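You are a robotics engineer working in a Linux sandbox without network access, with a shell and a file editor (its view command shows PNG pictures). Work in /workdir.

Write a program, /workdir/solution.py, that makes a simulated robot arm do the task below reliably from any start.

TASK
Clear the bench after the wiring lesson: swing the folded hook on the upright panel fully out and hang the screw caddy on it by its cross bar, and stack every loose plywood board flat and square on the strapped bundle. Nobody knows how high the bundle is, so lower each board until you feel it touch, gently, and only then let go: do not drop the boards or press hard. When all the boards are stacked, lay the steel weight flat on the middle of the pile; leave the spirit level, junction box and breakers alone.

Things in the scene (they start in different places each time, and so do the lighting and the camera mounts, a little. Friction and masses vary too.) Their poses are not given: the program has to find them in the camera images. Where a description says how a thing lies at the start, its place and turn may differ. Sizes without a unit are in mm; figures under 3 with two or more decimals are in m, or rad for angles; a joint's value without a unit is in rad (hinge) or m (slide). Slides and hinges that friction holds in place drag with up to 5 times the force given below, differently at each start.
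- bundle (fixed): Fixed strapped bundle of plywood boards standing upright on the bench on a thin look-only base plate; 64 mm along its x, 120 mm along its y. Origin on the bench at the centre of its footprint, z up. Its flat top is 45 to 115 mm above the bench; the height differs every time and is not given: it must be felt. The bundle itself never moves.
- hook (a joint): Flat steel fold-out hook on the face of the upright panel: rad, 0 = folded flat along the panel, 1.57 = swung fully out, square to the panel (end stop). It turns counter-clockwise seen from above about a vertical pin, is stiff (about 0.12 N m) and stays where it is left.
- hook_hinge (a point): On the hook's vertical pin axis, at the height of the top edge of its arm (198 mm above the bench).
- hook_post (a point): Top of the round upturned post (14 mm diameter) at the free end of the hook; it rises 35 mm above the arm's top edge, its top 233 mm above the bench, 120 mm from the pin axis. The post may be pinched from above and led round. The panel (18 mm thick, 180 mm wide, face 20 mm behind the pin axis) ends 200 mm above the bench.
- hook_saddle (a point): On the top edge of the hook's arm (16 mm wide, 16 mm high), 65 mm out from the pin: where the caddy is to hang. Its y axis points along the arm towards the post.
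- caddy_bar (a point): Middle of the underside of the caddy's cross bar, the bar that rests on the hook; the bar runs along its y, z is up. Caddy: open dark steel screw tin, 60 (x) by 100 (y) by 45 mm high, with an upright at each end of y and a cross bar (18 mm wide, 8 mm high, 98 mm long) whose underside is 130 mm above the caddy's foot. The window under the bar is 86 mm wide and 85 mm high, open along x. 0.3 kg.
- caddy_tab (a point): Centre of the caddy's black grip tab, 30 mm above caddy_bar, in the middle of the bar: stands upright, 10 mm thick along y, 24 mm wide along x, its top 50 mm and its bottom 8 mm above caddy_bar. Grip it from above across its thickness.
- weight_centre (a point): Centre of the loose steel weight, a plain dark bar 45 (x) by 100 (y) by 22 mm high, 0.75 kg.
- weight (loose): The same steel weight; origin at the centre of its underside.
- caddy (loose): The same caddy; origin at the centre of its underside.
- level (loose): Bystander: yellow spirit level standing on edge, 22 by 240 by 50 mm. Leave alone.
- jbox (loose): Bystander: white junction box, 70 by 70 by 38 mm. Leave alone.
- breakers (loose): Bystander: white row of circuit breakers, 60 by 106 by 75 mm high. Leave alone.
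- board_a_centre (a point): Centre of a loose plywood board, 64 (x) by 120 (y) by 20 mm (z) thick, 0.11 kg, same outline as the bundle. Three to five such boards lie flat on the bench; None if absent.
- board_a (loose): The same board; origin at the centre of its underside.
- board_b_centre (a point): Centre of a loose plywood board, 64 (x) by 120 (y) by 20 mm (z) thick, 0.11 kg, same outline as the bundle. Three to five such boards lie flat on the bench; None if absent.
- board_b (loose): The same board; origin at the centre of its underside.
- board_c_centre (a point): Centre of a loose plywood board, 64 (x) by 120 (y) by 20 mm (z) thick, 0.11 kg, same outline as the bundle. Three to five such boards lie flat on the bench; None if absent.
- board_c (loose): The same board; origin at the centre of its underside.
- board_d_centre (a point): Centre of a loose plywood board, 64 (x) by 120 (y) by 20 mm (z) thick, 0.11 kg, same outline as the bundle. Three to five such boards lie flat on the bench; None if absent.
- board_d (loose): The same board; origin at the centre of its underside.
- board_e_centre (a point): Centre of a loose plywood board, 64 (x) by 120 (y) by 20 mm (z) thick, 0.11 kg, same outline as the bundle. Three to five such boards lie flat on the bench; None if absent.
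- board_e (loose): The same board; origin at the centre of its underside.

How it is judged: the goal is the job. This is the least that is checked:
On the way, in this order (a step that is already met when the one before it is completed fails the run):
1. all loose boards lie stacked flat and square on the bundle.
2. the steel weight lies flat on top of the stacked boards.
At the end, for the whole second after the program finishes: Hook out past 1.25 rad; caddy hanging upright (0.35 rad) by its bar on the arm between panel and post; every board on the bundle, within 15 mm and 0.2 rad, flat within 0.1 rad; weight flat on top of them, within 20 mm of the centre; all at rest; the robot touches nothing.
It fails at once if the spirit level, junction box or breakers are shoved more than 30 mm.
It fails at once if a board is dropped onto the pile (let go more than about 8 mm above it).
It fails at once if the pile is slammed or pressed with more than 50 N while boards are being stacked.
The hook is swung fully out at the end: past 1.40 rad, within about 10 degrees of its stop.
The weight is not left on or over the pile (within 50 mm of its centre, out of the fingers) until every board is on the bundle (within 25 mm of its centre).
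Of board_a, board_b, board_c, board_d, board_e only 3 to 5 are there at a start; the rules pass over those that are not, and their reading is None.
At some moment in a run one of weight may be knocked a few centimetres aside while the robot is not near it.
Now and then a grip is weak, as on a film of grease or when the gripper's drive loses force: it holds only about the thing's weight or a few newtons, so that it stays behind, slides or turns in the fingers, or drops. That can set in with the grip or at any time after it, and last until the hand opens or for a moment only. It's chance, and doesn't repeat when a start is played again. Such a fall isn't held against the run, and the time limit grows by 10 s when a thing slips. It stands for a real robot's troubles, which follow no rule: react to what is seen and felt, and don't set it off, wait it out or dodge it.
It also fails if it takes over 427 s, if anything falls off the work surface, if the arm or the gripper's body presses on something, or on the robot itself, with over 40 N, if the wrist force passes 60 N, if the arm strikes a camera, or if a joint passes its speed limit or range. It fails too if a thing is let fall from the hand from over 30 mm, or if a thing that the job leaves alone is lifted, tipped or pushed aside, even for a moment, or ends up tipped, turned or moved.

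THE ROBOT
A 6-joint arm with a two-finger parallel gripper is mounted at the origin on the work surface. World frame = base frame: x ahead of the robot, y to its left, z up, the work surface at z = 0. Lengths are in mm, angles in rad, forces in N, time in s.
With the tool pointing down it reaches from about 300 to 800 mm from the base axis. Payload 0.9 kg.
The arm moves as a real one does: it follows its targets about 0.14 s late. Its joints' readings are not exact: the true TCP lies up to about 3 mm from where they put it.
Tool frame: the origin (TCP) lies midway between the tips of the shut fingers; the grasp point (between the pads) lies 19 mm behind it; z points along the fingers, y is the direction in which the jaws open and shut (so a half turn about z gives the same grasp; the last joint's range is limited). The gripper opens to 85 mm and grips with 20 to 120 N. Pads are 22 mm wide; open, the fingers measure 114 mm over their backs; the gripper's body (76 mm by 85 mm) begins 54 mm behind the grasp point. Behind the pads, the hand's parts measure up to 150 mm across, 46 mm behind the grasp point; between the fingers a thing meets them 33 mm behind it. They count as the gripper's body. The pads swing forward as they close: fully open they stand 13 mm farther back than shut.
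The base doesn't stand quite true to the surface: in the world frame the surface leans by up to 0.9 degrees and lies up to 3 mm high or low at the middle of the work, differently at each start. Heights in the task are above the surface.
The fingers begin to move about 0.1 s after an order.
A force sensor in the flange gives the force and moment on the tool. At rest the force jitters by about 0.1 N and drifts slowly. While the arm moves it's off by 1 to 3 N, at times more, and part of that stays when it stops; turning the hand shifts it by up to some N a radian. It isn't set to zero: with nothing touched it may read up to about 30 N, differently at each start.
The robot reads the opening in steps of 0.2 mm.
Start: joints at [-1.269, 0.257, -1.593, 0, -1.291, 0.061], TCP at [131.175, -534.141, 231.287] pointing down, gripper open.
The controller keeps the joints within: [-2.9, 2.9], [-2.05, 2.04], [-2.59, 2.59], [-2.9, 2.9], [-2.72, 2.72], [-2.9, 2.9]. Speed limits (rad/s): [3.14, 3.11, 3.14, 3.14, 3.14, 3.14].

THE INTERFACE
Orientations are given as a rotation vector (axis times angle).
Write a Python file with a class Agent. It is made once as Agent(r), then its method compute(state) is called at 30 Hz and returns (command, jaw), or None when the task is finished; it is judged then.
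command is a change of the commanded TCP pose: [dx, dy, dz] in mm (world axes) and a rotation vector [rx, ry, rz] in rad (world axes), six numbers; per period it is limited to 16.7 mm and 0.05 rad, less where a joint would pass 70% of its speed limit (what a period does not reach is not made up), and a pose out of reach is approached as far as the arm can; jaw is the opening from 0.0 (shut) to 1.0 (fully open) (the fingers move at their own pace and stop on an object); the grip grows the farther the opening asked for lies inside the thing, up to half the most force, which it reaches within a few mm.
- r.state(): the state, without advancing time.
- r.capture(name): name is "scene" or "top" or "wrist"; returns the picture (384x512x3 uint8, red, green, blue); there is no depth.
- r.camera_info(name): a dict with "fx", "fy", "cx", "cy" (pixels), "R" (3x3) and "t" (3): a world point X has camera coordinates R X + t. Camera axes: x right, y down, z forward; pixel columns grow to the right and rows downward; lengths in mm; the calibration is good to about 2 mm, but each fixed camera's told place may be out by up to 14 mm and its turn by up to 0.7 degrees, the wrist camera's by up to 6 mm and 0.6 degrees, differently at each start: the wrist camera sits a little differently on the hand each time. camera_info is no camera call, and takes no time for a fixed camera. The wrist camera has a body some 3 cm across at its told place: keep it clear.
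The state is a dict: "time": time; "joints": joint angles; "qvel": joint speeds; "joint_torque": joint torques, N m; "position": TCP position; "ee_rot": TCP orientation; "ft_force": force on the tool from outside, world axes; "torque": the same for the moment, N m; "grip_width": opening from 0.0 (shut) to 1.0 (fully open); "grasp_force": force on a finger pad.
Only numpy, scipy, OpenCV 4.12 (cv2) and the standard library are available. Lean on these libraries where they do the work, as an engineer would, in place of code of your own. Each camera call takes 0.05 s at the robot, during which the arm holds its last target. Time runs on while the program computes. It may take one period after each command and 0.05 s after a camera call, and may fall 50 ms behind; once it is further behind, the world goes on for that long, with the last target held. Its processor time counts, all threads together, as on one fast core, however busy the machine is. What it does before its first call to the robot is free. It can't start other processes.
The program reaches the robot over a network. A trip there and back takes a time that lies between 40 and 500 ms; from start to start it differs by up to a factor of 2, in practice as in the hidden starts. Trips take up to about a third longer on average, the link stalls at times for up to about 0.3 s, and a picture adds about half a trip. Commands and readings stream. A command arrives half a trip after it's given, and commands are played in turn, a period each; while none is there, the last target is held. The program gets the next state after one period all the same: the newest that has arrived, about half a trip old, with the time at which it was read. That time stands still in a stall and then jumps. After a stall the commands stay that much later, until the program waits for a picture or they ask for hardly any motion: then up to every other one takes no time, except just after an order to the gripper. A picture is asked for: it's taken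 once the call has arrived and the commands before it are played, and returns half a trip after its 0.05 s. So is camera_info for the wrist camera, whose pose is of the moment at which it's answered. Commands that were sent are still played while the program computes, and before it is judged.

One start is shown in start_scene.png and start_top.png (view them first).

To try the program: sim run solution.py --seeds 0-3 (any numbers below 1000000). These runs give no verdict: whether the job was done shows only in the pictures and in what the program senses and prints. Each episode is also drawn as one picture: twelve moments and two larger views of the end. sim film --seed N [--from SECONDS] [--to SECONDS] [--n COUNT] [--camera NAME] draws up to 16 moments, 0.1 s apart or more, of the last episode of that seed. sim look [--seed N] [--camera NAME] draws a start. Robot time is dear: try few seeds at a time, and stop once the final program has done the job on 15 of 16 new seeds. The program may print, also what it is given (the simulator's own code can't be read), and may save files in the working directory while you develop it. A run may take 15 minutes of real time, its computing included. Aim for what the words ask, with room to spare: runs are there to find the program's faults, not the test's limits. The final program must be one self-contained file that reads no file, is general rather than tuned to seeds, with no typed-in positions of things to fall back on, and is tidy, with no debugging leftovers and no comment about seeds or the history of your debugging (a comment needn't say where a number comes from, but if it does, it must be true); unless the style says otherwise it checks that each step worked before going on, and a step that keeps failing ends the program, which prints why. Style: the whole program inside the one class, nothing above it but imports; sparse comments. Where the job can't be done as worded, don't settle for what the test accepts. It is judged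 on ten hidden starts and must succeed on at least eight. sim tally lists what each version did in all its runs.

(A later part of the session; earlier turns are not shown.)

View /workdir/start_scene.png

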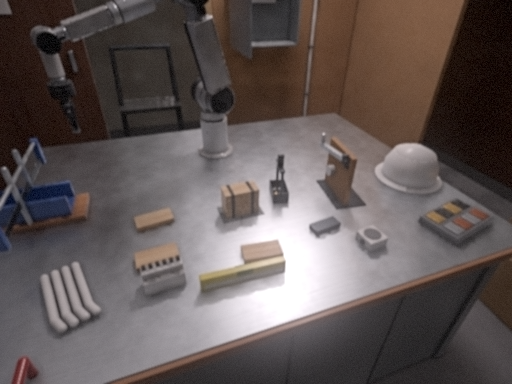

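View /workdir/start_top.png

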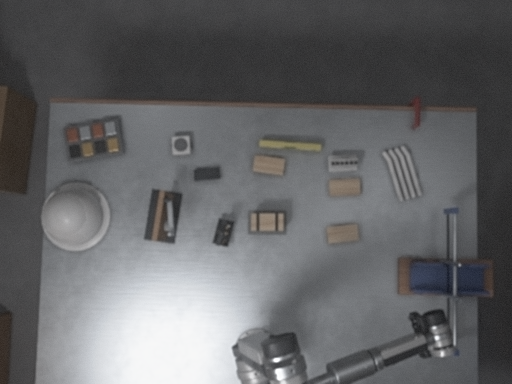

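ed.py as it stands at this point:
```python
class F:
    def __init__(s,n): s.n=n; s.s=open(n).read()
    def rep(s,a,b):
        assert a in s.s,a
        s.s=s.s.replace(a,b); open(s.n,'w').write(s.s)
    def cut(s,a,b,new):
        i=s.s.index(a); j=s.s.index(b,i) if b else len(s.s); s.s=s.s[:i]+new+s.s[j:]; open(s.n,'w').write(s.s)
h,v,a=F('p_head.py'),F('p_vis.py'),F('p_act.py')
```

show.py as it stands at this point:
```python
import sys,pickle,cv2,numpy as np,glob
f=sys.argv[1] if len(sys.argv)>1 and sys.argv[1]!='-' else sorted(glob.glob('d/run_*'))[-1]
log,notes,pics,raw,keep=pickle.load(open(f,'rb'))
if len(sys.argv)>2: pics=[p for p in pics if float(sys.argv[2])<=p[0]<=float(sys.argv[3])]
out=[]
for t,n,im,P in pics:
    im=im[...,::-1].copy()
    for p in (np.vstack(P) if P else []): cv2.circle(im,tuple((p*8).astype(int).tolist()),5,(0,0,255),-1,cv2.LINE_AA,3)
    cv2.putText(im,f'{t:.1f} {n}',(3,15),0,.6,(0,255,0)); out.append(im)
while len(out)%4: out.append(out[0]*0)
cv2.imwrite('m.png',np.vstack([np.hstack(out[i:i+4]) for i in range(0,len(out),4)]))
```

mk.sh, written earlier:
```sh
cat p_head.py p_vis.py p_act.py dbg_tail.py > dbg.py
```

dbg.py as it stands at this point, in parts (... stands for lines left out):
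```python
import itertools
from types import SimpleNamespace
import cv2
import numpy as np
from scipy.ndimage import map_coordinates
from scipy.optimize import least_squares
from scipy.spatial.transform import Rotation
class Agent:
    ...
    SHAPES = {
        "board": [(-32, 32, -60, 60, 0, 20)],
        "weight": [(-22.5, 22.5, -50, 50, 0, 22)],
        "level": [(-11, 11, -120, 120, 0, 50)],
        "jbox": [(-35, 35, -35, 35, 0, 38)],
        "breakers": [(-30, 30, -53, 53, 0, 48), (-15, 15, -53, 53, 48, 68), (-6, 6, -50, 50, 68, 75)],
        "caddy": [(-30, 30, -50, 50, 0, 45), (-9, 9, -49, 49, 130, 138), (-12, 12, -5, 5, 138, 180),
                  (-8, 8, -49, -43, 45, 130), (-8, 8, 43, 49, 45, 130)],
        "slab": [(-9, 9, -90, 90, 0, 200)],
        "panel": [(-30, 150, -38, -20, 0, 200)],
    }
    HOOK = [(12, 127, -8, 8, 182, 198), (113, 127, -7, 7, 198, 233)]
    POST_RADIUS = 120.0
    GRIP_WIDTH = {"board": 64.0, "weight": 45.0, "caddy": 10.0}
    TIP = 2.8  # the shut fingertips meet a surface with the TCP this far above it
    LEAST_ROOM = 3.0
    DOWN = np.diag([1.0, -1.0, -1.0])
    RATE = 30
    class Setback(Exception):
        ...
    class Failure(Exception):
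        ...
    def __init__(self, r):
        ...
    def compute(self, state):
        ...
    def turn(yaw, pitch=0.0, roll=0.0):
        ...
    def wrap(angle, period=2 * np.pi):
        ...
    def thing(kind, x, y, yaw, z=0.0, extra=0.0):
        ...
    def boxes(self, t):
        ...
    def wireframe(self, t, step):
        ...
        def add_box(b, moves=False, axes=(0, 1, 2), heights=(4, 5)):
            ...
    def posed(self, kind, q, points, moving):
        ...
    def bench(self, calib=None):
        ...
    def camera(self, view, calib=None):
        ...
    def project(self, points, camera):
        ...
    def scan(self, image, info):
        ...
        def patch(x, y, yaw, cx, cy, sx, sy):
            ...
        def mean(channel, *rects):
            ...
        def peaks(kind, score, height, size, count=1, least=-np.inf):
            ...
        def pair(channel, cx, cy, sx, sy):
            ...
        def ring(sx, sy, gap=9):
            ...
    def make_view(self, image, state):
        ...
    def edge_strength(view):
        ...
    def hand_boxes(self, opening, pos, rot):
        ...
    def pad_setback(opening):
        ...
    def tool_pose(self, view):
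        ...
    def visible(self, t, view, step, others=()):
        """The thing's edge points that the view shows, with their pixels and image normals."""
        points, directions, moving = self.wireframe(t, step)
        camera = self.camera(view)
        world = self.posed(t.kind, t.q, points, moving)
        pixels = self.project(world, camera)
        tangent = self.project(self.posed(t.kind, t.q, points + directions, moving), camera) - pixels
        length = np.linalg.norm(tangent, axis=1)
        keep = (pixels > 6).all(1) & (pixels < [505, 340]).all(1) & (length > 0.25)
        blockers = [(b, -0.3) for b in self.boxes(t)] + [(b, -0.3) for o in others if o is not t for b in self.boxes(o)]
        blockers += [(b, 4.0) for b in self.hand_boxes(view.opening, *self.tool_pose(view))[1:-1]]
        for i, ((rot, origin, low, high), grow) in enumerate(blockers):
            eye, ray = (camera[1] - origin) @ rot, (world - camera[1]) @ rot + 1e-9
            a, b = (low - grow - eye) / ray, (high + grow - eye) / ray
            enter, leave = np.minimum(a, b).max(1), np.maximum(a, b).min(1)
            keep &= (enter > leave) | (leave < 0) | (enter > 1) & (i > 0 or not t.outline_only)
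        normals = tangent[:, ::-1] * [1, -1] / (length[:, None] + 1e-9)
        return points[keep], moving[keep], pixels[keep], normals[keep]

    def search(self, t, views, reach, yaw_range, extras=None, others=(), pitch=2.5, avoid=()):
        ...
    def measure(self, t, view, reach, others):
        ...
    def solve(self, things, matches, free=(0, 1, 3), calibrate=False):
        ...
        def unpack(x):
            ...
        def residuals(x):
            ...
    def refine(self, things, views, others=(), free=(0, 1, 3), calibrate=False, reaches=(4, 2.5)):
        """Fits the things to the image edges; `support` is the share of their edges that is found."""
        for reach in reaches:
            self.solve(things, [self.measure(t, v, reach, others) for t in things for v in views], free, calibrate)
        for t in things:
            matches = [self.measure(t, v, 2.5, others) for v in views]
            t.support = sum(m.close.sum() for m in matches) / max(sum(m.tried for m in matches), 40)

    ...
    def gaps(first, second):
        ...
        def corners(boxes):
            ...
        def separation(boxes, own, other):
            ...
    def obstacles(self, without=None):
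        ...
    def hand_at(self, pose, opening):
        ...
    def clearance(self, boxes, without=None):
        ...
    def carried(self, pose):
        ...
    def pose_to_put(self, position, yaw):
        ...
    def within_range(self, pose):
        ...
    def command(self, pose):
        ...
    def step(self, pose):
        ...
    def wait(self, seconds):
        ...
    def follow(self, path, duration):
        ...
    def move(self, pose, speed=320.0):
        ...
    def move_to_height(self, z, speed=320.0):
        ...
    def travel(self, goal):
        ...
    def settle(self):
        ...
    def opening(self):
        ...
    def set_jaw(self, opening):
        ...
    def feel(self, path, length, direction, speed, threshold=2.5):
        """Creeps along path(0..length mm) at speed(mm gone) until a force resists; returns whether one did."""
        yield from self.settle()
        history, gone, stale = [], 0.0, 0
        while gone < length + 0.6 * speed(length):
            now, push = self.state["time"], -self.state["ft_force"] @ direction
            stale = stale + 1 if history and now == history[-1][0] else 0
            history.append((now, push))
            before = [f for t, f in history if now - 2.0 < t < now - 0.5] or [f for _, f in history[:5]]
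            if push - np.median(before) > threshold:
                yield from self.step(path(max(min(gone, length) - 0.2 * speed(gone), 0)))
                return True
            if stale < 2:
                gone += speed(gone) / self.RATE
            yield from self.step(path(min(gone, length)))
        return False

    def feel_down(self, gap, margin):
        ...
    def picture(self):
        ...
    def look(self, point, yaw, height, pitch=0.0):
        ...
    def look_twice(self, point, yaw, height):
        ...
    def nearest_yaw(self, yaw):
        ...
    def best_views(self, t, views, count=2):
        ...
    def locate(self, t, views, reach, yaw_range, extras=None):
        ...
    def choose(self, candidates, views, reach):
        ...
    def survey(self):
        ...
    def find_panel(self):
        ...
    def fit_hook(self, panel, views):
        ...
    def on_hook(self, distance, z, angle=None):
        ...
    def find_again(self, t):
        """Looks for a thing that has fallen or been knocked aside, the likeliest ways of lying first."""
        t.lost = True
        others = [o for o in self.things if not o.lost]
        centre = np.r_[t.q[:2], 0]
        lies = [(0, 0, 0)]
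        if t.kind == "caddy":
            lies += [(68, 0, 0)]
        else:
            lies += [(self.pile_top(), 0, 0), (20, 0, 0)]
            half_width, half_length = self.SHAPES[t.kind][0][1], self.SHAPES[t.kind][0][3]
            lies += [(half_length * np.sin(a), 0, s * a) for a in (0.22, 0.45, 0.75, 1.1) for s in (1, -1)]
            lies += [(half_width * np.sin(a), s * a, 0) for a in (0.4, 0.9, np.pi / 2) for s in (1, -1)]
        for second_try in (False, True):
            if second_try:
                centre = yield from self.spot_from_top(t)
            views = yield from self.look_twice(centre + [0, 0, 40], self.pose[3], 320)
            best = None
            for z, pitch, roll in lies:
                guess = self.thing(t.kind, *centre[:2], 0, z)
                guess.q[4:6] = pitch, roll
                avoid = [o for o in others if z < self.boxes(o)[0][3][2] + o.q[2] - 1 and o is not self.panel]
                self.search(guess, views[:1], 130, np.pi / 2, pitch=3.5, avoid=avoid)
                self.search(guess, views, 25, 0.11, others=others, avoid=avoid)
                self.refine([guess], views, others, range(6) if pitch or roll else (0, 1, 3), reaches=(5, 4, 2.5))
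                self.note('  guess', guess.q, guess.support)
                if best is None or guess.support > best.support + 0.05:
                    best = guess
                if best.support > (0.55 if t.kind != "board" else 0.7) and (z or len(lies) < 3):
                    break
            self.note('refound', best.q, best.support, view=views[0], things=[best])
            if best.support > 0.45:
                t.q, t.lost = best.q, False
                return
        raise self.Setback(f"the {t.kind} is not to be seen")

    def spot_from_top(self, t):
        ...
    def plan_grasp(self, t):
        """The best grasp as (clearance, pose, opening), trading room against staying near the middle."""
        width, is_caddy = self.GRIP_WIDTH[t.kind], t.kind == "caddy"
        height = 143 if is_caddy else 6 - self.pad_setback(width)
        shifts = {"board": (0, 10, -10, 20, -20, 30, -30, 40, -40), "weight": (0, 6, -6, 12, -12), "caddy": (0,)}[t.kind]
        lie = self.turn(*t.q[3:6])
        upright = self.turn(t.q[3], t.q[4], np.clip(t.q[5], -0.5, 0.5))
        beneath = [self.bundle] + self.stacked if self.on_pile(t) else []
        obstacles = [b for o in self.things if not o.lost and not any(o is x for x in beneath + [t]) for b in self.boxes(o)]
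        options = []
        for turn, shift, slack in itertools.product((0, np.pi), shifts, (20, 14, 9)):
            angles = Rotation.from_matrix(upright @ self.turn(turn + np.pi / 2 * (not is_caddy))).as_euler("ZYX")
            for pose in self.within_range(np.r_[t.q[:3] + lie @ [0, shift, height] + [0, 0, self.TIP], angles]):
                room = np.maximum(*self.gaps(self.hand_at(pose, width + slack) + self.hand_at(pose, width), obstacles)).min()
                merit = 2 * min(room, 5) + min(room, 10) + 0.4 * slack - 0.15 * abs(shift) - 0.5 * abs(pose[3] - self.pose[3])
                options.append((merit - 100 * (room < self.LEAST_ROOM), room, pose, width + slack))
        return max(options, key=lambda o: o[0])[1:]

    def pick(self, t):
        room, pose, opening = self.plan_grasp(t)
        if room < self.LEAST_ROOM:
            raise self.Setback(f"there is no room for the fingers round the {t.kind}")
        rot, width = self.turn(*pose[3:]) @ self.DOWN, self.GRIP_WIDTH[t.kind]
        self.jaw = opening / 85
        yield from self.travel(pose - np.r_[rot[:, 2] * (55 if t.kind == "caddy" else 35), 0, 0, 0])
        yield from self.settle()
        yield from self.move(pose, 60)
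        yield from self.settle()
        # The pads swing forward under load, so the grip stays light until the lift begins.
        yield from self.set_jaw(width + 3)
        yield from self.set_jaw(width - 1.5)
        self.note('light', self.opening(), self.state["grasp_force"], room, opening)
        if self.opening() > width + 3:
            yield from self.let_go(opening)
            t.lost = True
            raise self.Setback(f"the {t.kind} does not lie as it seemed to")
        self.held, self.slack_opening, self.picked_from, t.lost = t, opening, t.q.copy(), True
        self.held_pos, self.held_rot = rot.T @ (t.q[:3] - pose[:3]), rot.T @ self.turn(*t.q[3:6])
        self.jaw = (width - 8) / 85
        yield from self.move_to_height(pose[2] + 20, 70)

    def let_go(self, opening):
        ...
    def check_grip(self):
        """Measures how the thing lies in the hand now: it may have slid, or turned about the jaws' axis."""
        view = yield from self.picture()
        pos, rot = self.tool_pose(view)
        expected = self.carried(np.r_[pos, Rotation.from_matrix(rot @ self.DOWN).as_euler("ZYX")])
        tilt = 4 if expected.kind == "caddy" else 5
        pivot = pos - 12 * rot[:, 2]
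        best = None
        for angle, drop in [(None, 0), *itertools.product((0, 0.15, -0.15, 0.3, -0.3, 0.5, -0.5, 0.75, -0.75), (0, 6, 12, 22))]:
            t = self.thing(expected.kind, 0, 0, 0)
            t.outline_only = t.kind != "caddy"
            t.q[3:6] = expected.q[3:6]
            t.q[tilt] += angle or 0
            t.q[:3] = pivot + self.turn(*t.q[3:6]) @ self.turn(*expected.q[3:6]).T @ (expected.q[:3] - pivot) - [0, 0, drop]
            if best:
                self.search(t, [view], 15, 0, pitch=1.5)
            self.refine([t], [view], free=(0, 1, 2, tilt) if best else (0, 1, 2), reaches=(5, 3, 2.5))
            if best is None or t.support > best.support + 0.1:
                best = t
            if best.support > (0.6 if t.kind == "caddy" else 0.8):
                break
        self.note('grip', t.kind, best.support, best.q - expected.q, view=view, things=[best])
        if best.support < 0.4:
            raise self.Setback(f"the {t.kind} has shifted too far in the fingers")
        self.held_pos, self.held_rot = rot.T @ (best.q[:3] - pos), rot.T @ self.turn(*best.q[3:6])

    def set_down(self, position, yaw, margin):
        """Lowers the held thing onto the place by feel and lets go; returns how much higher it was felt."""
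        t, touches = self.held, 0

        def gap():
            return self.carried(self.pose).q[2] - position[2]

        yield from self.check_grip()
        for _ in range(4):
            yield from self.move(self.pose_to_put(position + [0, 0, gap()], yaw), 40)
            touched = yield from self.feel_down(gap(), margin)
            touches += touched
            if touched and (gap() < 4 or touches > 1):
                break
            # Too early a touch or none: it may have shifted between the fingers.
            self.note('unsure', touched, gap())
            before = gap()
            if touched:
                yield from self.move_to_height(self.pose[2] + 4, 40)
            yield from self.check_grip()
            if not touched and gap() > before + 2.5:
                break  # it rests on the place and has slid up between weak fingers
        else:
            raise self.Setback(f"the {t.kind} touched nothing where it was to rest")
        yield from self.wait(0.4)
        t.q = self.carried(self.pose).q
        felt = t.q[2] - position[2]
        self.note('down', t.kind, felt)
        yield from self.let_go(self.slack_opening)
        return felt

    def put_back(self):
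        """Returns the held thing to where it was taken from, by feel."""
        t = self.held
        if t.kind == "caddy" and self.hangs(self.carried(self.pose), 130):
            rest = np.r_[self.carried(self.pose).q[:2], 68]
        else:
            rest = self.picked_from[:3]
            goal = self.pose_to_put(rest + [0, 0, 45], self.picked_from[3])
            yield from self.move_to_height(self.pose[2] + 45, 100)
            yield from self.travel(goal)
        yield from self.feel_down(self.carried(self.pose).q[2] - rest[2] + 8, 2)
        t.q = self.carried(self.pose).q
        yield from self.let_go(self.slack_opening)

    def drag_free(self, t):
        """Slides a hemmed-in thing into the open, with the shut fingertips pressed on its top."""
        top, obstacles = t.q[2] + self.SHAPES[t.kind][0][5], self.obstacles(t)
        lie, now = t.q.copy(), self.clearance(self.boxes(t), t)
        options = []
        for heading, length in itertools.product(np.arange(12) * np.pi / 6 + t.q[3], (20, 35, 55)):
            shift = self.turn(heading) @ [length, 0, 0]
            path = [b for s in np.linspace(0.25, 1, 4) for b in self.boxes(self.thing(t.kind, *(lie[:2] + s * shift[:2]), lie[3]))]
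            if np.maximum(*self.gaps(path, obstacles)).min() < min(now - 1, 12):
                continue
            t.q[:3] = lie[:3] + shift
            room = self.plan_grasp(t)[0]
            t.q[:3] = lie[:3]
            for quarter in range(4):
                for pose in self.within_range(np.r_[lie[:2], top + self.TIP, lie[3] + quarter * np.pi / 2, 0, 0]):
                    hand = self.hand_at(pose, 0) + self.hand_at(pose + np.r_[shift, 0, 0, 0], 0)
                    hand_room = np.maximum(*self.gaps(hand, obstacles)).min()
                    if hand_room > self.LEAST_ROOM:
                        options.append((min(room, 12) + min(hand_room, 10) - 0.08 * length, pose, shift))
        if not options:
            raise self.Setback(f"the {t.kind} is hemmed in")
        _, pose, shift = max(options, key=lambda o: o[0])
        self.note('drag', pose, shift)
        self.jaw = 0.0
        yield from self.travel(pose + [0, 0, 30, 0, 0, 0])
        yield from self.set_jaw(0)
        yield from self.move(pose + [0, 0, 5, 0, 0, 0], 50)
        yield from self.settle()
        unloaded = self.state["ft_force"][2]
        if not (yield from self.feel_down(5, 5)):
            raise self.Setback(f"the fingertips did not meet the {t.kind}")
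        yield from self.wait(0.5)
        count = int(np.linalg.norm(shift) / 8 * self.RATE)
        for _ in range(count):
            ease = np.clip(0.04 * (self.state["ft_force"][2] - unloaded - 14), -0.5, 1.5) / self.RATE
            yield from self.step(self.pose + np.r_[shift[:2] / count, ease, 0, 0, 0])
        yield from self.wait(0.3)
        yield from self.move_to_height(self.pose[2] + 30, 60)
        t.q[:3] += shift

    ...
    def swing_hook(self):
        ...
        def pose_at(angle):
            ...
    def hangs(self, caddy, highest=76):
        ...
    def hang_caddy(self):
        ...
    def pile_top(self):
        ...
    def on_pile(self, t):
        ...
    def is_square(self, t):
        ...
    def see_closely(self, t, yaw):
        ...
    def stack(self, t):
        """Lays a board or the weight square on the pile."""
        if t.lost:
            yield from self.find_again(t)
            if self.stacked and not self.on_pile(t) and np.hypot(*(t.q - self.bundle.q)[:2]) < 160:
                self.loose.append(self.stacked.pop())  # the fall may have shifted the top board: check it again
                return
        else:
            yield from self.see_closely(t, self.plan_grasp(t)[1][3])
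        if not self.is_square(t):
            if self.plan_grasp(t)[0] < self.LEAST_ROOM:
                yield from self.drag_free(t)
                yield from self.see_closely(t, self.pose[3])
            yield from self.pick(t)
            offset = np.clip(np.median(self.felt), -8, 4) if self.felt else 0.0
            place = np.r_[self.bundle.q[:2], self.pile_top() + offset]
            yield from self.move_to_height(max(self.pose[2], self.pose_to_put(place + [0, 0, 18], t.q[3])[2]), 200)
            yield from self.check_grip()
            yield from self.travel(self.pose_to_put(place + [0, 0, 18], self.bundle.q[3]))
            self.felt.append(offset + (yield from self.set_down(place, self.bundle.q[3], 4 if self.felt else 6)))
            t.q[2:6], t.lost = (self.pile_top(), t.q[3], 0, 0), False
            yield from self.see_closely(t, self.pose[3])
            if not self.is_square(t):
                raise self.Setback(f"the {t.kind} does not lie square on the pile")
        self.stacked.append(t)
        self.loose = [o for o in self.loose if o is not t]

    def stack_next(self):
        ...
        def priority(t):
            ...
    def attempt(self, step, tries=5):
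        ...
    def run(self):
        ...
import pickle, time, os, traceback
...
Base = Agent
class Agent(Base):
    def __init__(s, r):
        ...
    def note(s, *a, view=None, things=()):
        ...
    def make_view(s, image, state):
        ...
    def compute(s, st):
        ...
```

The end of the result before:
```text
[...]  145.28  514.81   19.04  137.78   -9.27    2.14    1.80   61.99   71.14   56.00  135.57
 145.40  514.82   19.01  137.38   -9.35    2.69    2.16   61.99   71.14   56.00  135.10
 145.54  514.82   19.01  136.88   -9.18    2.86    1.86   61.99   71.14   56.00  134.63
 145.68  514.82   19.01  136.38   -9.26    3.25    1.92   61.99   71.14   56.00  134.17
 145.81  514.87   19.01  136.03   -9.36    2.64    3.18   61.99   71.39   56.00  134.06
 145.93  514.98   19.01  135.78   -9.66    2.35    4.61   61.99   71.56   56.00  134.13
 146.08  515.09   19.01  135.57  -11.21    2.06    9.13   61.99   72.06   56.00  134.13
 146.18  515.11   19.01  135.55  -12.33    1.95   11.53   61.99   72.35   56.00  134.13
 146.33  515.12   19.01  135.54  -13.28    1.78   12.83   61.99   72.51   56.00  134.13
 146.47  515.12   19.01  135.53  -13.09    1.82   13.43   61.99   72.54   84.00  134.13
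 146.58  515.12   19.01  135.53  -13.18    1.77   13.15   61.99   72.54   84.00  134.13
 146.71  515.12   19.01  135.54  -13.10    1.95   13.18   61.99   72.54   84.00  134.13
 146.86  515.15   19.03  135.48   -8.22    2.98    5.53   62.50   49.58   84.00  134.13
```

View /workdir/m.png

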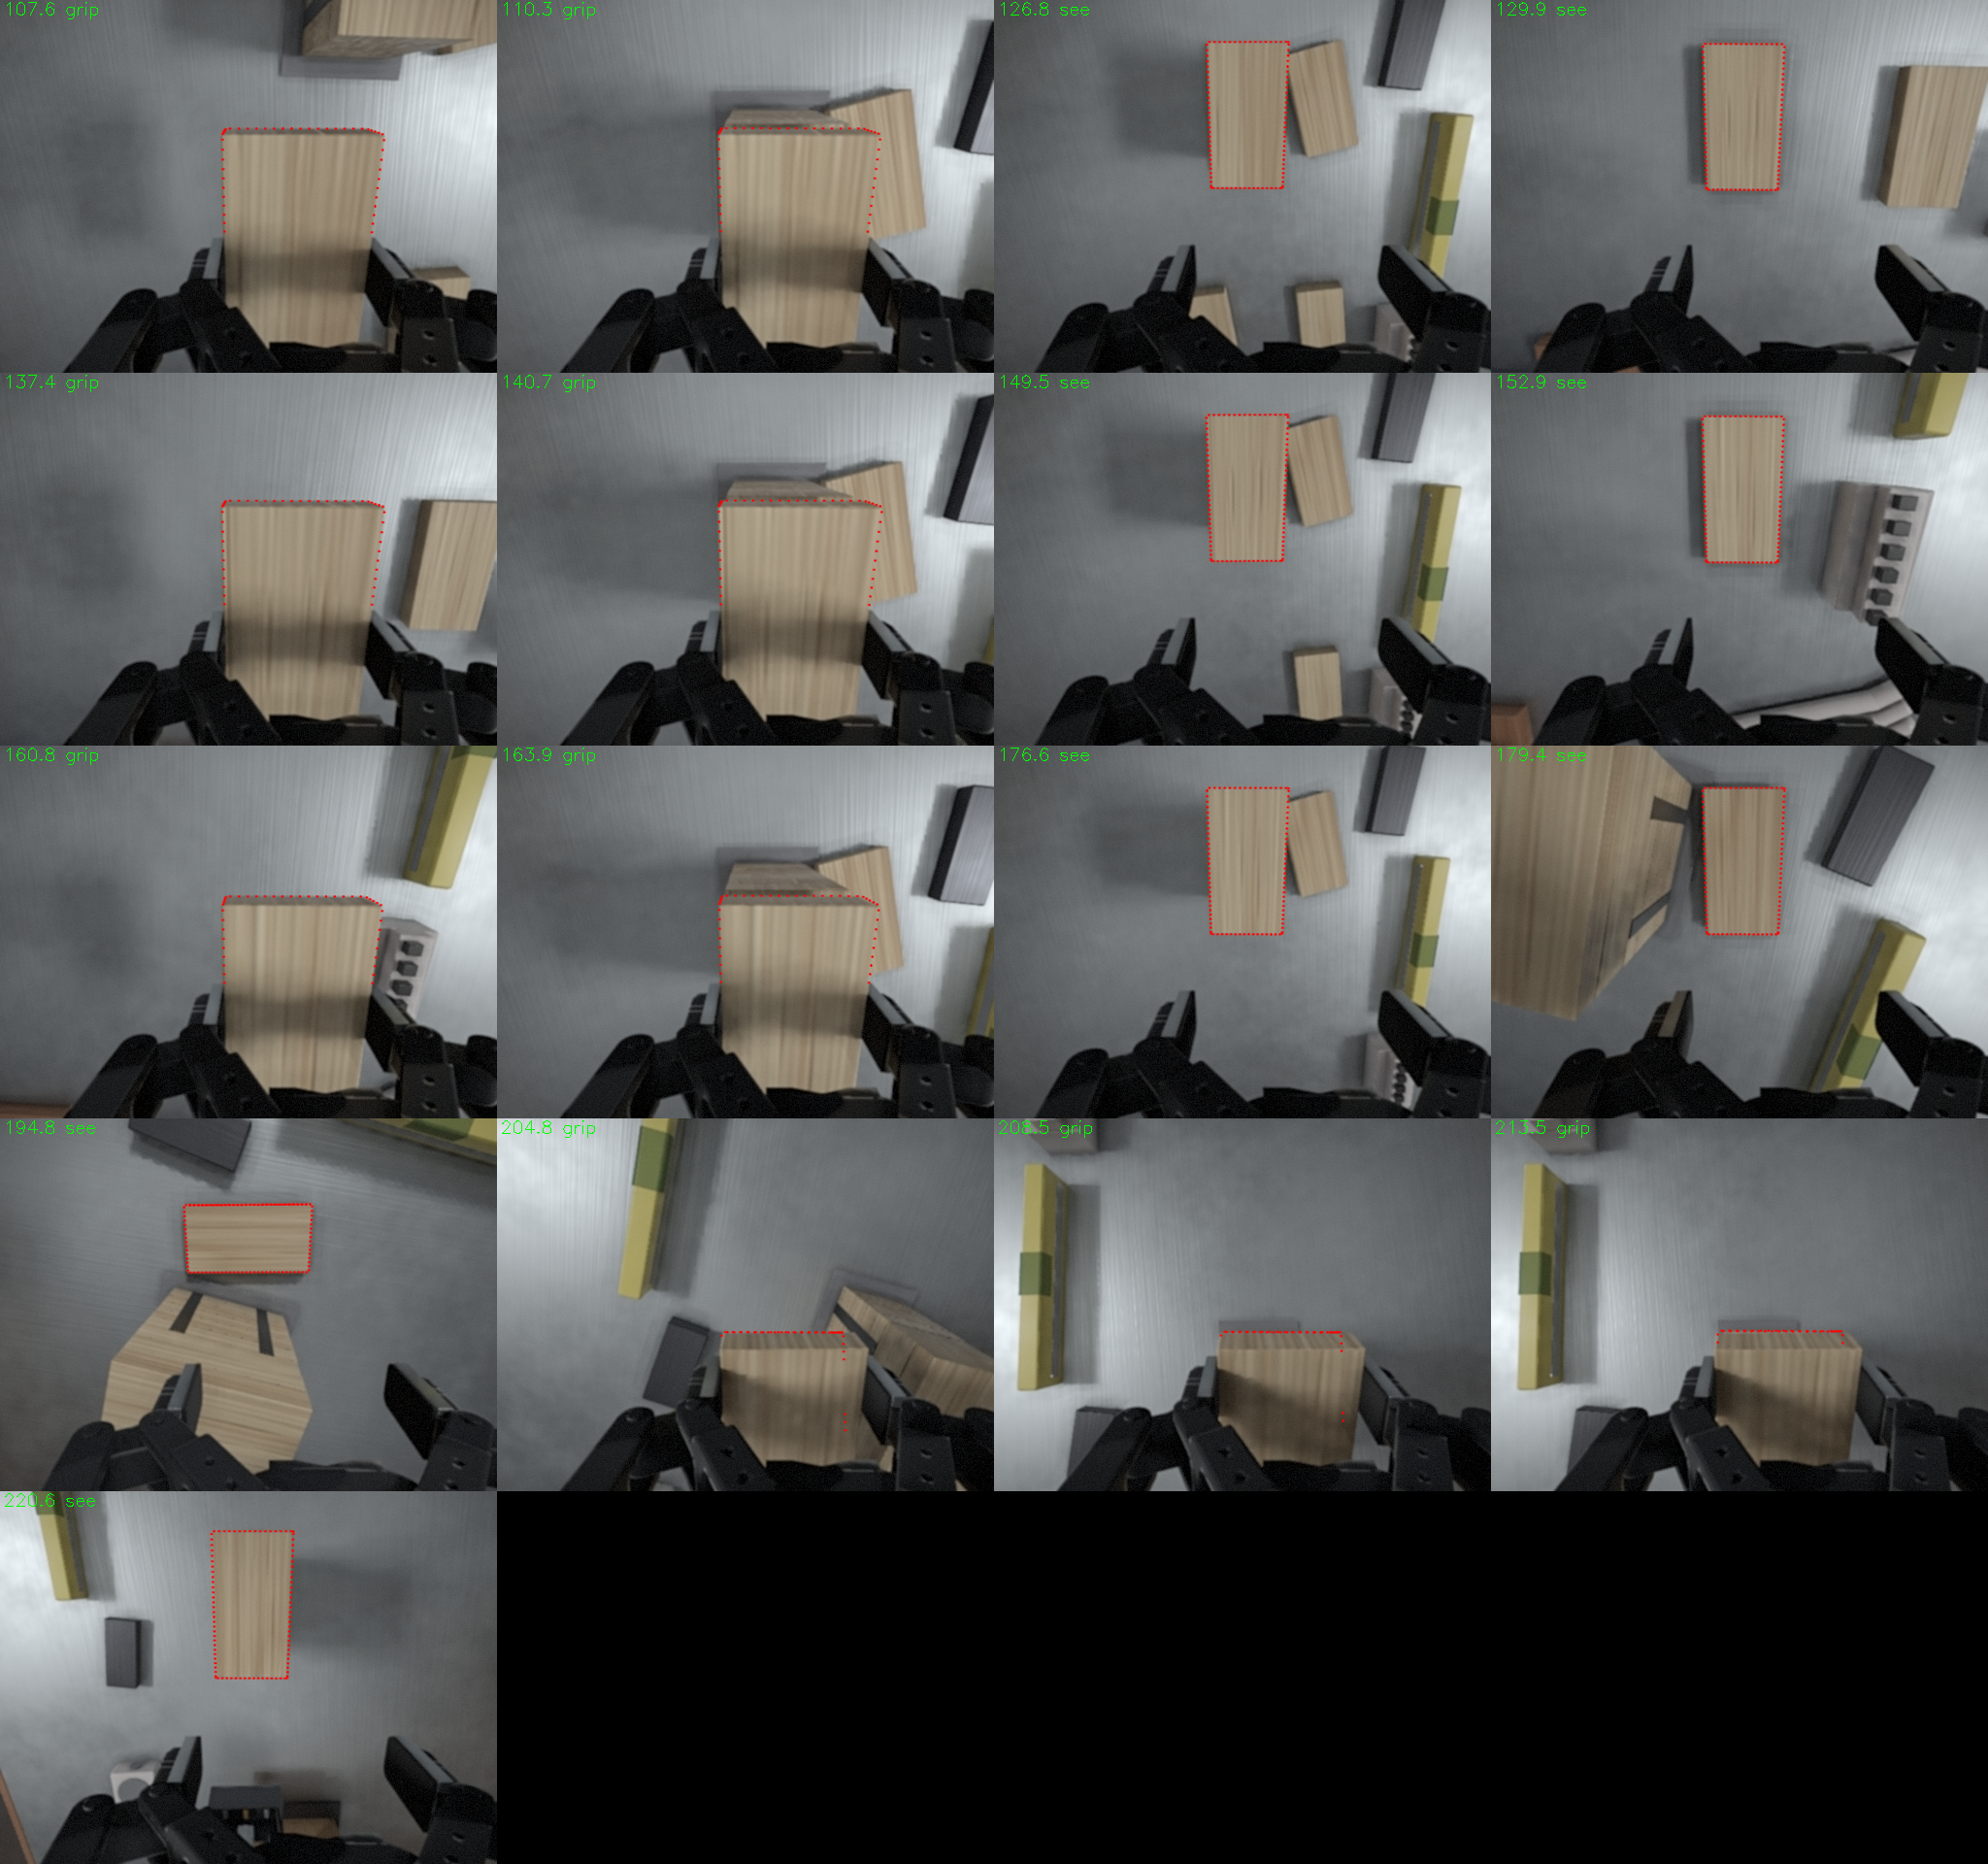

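```bash
cd /workdir; python3 - <<'E'
from ed import *
v.rep("""            t.support = sum(m.close.sum() for m in matches) / max(sum(m.tried for m in matches), 40)
""","""            tried = max(sum(m.tried for m in matches), 15 if t.outline_only else 40)
            t.support = sum(m.close.sum() for m in matches) / tried
            t.contrast = sum((m.close * m.weight ** 2).sum() for m in matches) / tried
""")
v.rep("`support` is the share of their edges that is found.","`support` is the share of their edges that is found,\n        `contrast` the same with faint edges, such as wood grain, counting for little.")
v.rep("blockers += [(b, 4.0) for","blockers += [(b, 2.5) for")
a.cut("            if best is None or t.support > best.support + 0.1:","        self.note('grip'","""            if best is None or t.contrast > best.contrast + (0.05 if moved else 0.2):
                best, moved = t, best is not None
            if best.support > (0.6 if t.kind == "caddy" else 0.75) and (not moved or best.contrast > 0.8):
                break
""")
a.rep("        best = None\n        for angle, drop","        best, moved = None, False\n        for angle, drop")
a.rep("best.support, best.q - expected.q, view","best.support, best.contrast, best.q - expected.q, view")
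a.rep("""        self.held_pos, self.held_rot = rot.T @ (best.q""","""        if not moved and abs(best.q[2] - expected.q[2]) < 3:
            best.q[2] = expected.q[2]
            self.refine([best], [view], free=(0, 1), reaches=(3,))
        else:
            self.shifted = True
        self.held_pos, self.held_rot = rot.T @ (best.q""")
a.rep("self.held_pos, self.held_rot = rot.T @ (t.q[:3] - pose[:3]), rot.T @ self.turn(*t.q[3:6])","self.held_pos, self.held_rot = rot.T @ (t.q[:3] - pose[:3]) + [0, 0, 1], rot.T @ self.turn(*t.q[3:6])\n        self.shifted = t.q[4:6].any()")
a.rep("""            if push - np.median(before) > threshold:
""","""            self.unloaded = np.median(before)
            if push - self.unloaded > threshold:
""")
a.cut("        t, touches = self.held, 0","        yield from self.wait(0.4)\n        t.q",'''        t = self.held

        def gap():
            return self.carried(self.pose).q[2] - position[2]

        yield from self.check_grip()
        for _ in range(3):
            yield from self.move(self.pose_to_put(position + [0, 0, gap()], yaw), 40)
            if (yield from self.feel_down(gap(), margin)):
                if t.kind != "caddy" and (self.shifted or gap() > 3):
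                    yield from self.seat()
                break
            before = gap()
            self.note('unsure', before)
            yield from self.check_grip()
            if gap() > before + 2.5:
                break  # it rests on the place and has slid up between weak fingers
        else:
            raise self.Setback(f"the {t.kind} touched nothing where it was to rest")
''')
a.rep("    def put_back(self):",'''    def seat(self):
        """Eases the grip and lowers on, so that a thing which touches with one end pivots flat."""
        start = self.pose[2]
        self.jaw = (self.GRIP_WIDTH[self.held.kind] - 1) / 85
        yield from self.wait(0.8)
        while self.state["ft_force"][2] - self.unloaded < 10 and self.pose[2] > start - 25:
            yield from self.step(self.pose - [0, 0, 1.3 / self.RATE, 0, 0, 0])
        self.note('seated', start - self.pose[2])

    def put_back(self):''')
a.rep('''        """The best grasp as (clearance, pose, opening), trading room against staying near the middle."""''','''        """The best grasp, trading room round the hand against holding the middle in the camera's view."""''')
a.rep("""                merit = 2 * min(room, 5) + min(room, 10) + 0.4 * slack - 0.15 * abs(shift) - 0.5 * abs(pose[3] - self.pose[3])
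                options.append((merit - 100 * (room < self.LEAST_ROOM), room, pose, width + slack))
        return max(options, key=lambda o: o[0])[1:]
""","""                hidden = max(0, shift * np.cos(turn))
                merit = (2 * min(room, 5) + min(room, 10) + 0.4 * slack - 0.15 * abs(shift) - 0.2 * hidden
                         - 0.5 * abs(pose[3] - self.pose[3]) - 100 * (room < self.LEAST_ROOM))
                options.append(SimpleNamespace(merit=merit, room=room, pose=pose, opening=width + slack))
        return max(options, key=lambda o: o.merit)
""")
a.rep("""        room, pose, opening = self.plan_grasp(t)
        if room <""","""        grasp = self.plan_grasp(t)
        pose, opening = grasp.pose, grasp.opening
        if grasp.room <""")
a.rep("""self.state["grasp_force"], room, opening)""","""self.state["grasp_force"], grasp.room, opening, (pose[:2] - t.q[:2]))""")
a.rep("            room = self.plan_grasp(t)[0]\n","            merit = self.plan_grasp(t).merit\n")
a.rep("(min(room, 12) + min(hand_room","(merit + min(hand_room")
a.rep("self.plan_grasp(t)[1][3]","self.plan_grasp(t).pose[3]"); a.rep("self.plan_grasp(t)[0]","self.plan_grasp(t).room")
E
sh mk.sh; sim run dbg.py --seeds 46; python3 show.py - 90 400
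```

```bash
cd /workdir; sim run dbg.py --seeds 41
```

```text
seed 46: ran (213.87 s, 7.43 s of it while the program computed)
  peaks (forces smoothed over 0.04 s; joint_speed as a share of its limit): {'wrist_N': 27.67, 'joint_speed': 0.62}
  printed:
    [24.8] survey [-2.03 -1.51  3.65 -0.3   0.32  0.2  -2.59 -0.5  -0.13] [542.41 -73.94   0.     0.06   0.     0.   110.72] bundle:0.86 board:0.94 board:0.84 board:0.76 board:0.78 weight:0.68 caddy:0.71 level:0.72 breakers:0.46 jbox:0.86
    [33.0] sides 0.983 [np.float64(0.55), np.float64(0.125)]
    [46.4] stop True 1.596
    [51.5] hook [524.49 444.4    0.     3.15   0.     0.     1.58] 0.55
    [56.0] caddy [391.78 162.42   0.     1.2    0.     0.     0.  ] 0.661
    [61.2] light 9.47 44.661 94.083 30.0 [0. 0.]
    [64.4] grip caddy 0.855 0.656 [0.18 0.37 1.07 0.   0.   0.   0.  ]
    [67.0] grip caddy 0.69 0.627 [-0.14 -0.03  1.01  0.    0.    0.    0.  ]
    [68.8] grip caddy 0.634 0.545 [-0.08  0.27  0.44  0.    0.    0.    0.  ]
    [79.6] down caddy -1.154
    [82.4] hung [ 1.15 -0.05  0.  ] 0.84
    [88.2] see board [632.39   4.96   0.     0.05   0.     0.     0.  ] [-0.56  0.36  0.    0.    0.    0.    0.  ] 0.979 off [89.98 78.9  -0.01]
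    [93.3] light 63.021 29.915 9.723 84.0 [-1.09 19.97]
    [95.6] grip board 0.963 0.963 [-0.17  0.08 -0.38  0.    0.    0.    0.  ]
    [97.7] grip board 0.981 0.981 [-0.18 -0.01 -0.98  0.    0.    0.    0.  ]
    [109.0] down board -1.277
    [111.9] see board [543.01 -74.19 110.72   0.06   0.     0.     0.  ] [ 0.59 -0.24  0.   -0.    0.    0.    0.  ] 0.969 off [ 0.59 -0.24 -0.  ]
    [114.5] see board [ 529.34 -253.47    0.      0.12    0.      0.      0.  ] [-0.22  0.02  0.    0.    0.    0.    0.  ] 0.969 off [ -13.07 -179.52    0.06]
    [119.2] light 63.021 30.106 36.6 84.0 [0. 0.]
    [121.4] grip board 0.896 0.753 [0.06 0.61 0.83 0.   0.   0.   0.  ]
    [123.8] grip board 1.0 0.937 [-0.04 -0.05 -0.54  0.    0.    0.    0.  ]
    [133.1] down board -0.327
    [136.0] see board [542.95 -74.46 130.72   0.06   0.     0.     0.  ] [ 0.54 -0.51  0.    0.    0.    0.    0.  ] 0.969 off [ 0.54 -0.51  0.  ]
    [138.9] see board [ 388.51 -249.82    0.     -0.05    0.      0.      0.  ] [-0.29 -0.18  0.    0.    0.    0.    0.  ] 0.969 off [-153.9  -175.88   -0.11]
    [143.7] light 63.021 29.781 53.428 84.0 [0. 0.]
    [145.9] grip board 0.854 0.732 [0.3  0.52 0.39 0.   0.   0.   0.  ]
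    [148.4] grip board 0.88 0.856 [-0.02 -0.07  0.2   0.    0.    0.    0.  ]
    [157.4] down board 0.077
    [160.3] see board [542.94 -74.47 150.72   0.06   0.     0.     0.  ] [ 0.53 -0.53  0.    0.    0.    0.    0.  ] 0.958 off [ 0.53 -0.53  0.  ]
    [163.8] see board [ 375.46 -403.51    0.      3.02    0.      0.      0.  ] [-0.47 -0.41  0.    0.    0.    0.    0.  ] 0.979 off [-166.95 -329.57    2.96]
    [169.0] light 63.021 30.165 242.779 84.0 [0. 0.]
    [171.3] grip board 0.812 0.689 [-0.26  0.81 -0.89  0.    0.    0.    0.  ]
    [174.2] grip board 1.0 0.937 [ 0.18 -0.12  0.14  0.    0.    0.    0.  ]
    [183.7] down board -0.4
    [186.6] see board [543.   -74.43 170.72  -3.08   0.     0.     0.  ] [ 0.59 -0.48  0.    0.    0.    0.    0.  ] 0.969 off [ 0.59 -0.48 -3.14]
    [189.8] see weight [723.82 170.31   0.     2.67   0.     0.     0.  ] [66.55 -1.89  0.   -0.01  0.    0.    0.  ] 0.775 off [181.41 244.25   2.61]
    [194.6] light 44.081 31.159 45.706 65.0 [0. 0.]
    [197.1] grip weight 1.0 0.965 [ 0.45  1.03 -2.48  0.    0.    0.    0.  ]
    [200.1] grip weight 0.905 0.878 [-0.2   0.4  -2.26  0.    0.    0.    0.  ]
    [209.0] down weight -0.077
    [211.9] see weight [543.2  -75.02 190.72  -3.08   0.     0.     0.  ] [ 0.79 -1.08  0.    0.    0.    0.    0.  ] 0.959 off [ 0.79 -1.08 -3.14]
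    Done: hook out, caddy hung, 4 boards and the weight stacked.
    d/run_1799225416.pk
seed 46 drawn, picture: /workdir/pics/film_9_46.png
1 run
```

```text
seed 41: ran (205.57 s, 8.3 s of it while the program computed)
  peaks (forces smoothed over 0.04 s; joint_speed as a share of its limit): {'wrist_N': 33.29, 'joint_speed': 0.6}
  printed:
    [23.3] survey [-3.8  -0.03  7.02  0.6  -0.25 -0.19  0.04 -0.69 -0.14] [510.28   1.6    0.     0.16   0.     0.   104.32] bundle:0.88 board:0.83 board:0.85 board:0.86 board:0.80 weight:0.68 caddy:0.82 level:0.73 breakers:0.32 jbox:0.63
    [30.4] sides 1.0 [np.float64(0.75), np.float64(0.2)]
    [43.5] stop True 1.597
    [48.2] hook [544.56 351.32   0.     3.09   0.     0.     1.57] 0.875
    [52.0] caddy [446.36 165.55   0.     1.51   0.     0.     0.  ] 0.871
    [56.9] light 9.47 44.272 36.763 30.0 [0. 0.]
    [59.7] grip caddy 0.855 0.778 [ 0.2  -0.24 -1.25  0.    0.    0.    0.  ]
    [62.2] grip caddy 0.782 0.701 [ 0.   -0.49 -6.2   0.    0.    0.    0.  ]
    [63.6] grip caddy 0.732 0.648 [0.06 0.04 0.2  0.   0.   0.   0.  ]
    [74.9] down caddy -1.887
    [77.5] hung [0.68 0.48 0.  ] 0.882
    [81.8] see board [ 606.95 -151.75    0.      0.29    0.      0.      0.  ] [-0.59 -0.02  0.    0.    0.    0.    0.  ] 0.969 off [  96.67 -153.35    0.12]
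    [86.7] light 63.021 30.167 19.151 84.0 [0. 0.]
    [88.7] grip board 0.979 0.976 [ 0.72 -0.36 -7.    0.    0.    0.    0.  ]
    [91.1] grip board 0.98 0.881 [-0.04  0.11  0.17  0.    0.    0.    0.  ]
    [105.4] seated 1.473
    [105.7] down board -4.107
    [109.0] see board [510.7    1.69 104.32   0.17   0.     0.     0.  ] [0.43 0.09 0.   0.   0.   0.   0.  ] 0.958 off [0.43 0.09 0.  ]
    [114.0] see board [702.24 -25.63   0.    -0.09   0.     0.     0.  ] [-0.8   0.46  0.   -0.    0.    0.    0.  ] 0.948 off [191.97 -27.23  -0.25]
    [118.6] light 63.021 30.107 5.335 84.0 [ 1.75 19.92]
    [120.6] grip board 0.981 0.981 [-0.23  0.29  0.38  0.    0.    0.    0.  ]
    [123.6] grip board 0.981 0.981 [-0.07 -0.04  0.13  0.    0.    0.    0.  ]
    [129.8] down board 2.9
    [132.6] see board [511.05   1.45 124.32   0.16   0.     0.     0.  ] [ 0.78 -0.15  0.   -0.    0.    0.    0.  ] 0.958 off [ 0.78 -0.15 -0.  ]
    [135.1] see board [ 458.12 -232.74    0.      2.91    0.      0.      0.  ] [-0.38 -0.42  0.   -0.    0.    0.    0.  ] 0.958 off [ -52.16 -234.34    2.74]
    [139.6] light 63.021 29.956 64.527 84.0 [0. 0.]
    [141.8] grip board 0.958 0.833 [-0.12  1.01 -0.13  0.    0.    0.    0.  ]
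    [144.4] grip board 0.646 0.595 [ 0.13 -0.22  0.15  0.    0.    0.    0.  ]
    [152.6] down board 1.323
    [155.4] see board [511.11   1.06 144.32  -2.98   0.     0.     0.  ] [ 0.83 -0.54  0.    0.    0.    0.    0.  ] 0.969 off [ 0.83 -0.54 -3.14]
    [158.7] see board [ 623.59 -361.11    0.      0.16    0.      0.      0.  ] [-0.92 -0.21  0.    0.    0.    0.    0.  ] 0.958 off [ 113.32 -362.71   -0.  ]
    [163.2] light 63.021 30.705 113.752 84.0 [0. 0.]
    [165.4] grip board 0.771 0.717 [-0.6   1.13  0.72  0.    0.    0.    0.  ]
    [168.2] grip board 0.833 0.678 [0.11 0.08 0.83 0.   0.   0.   0.  ]
    [177.7] down board -0.737
    [180.4] see board [511.38   0.49 164.32   0.16   0.     0.     0.  ] [ 1.1  -1.11  0.   -0.    0.    0.    0.  ] 0.969 off [ 1.1  -1.11 -0.  ]
    [183.3] see weight [699.58 139.61   0.     2.72   0.     0.     0.  ] [-1.88  0.4   0.   -0.03  0.    0.    0.  ] 1.0 off [189.3  138.01   2.55]
    [188.0] light 44.081 31.004 25.866 65.0 [0. 0.]
    [190.3] grip weight 0.976 0.976 [-0.01  1.59 -2.94  0.    0.    0.    0.  ]
    [192.9] grip weight 0.833 0.833 [-0.29  0.41 -2.91  0.    0.    0.    0.  ]
    [201.0] down weight 0.767
    [203.8] see weight [511.05   0.66 184.32  -2.98   0.     0.     0.  ] [ 0.78 -0.94  0.   -0.    0.    0.    0.  ] 0.986 off [ 0.78 -0.94 -3.14]
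    Done: hook out, caddy hung, 4 boards and the weight stacked.
    d/run_1799225553.pk
seed 41 drawn, picture: /workdir/pics/film_10_41.png
1 run
```

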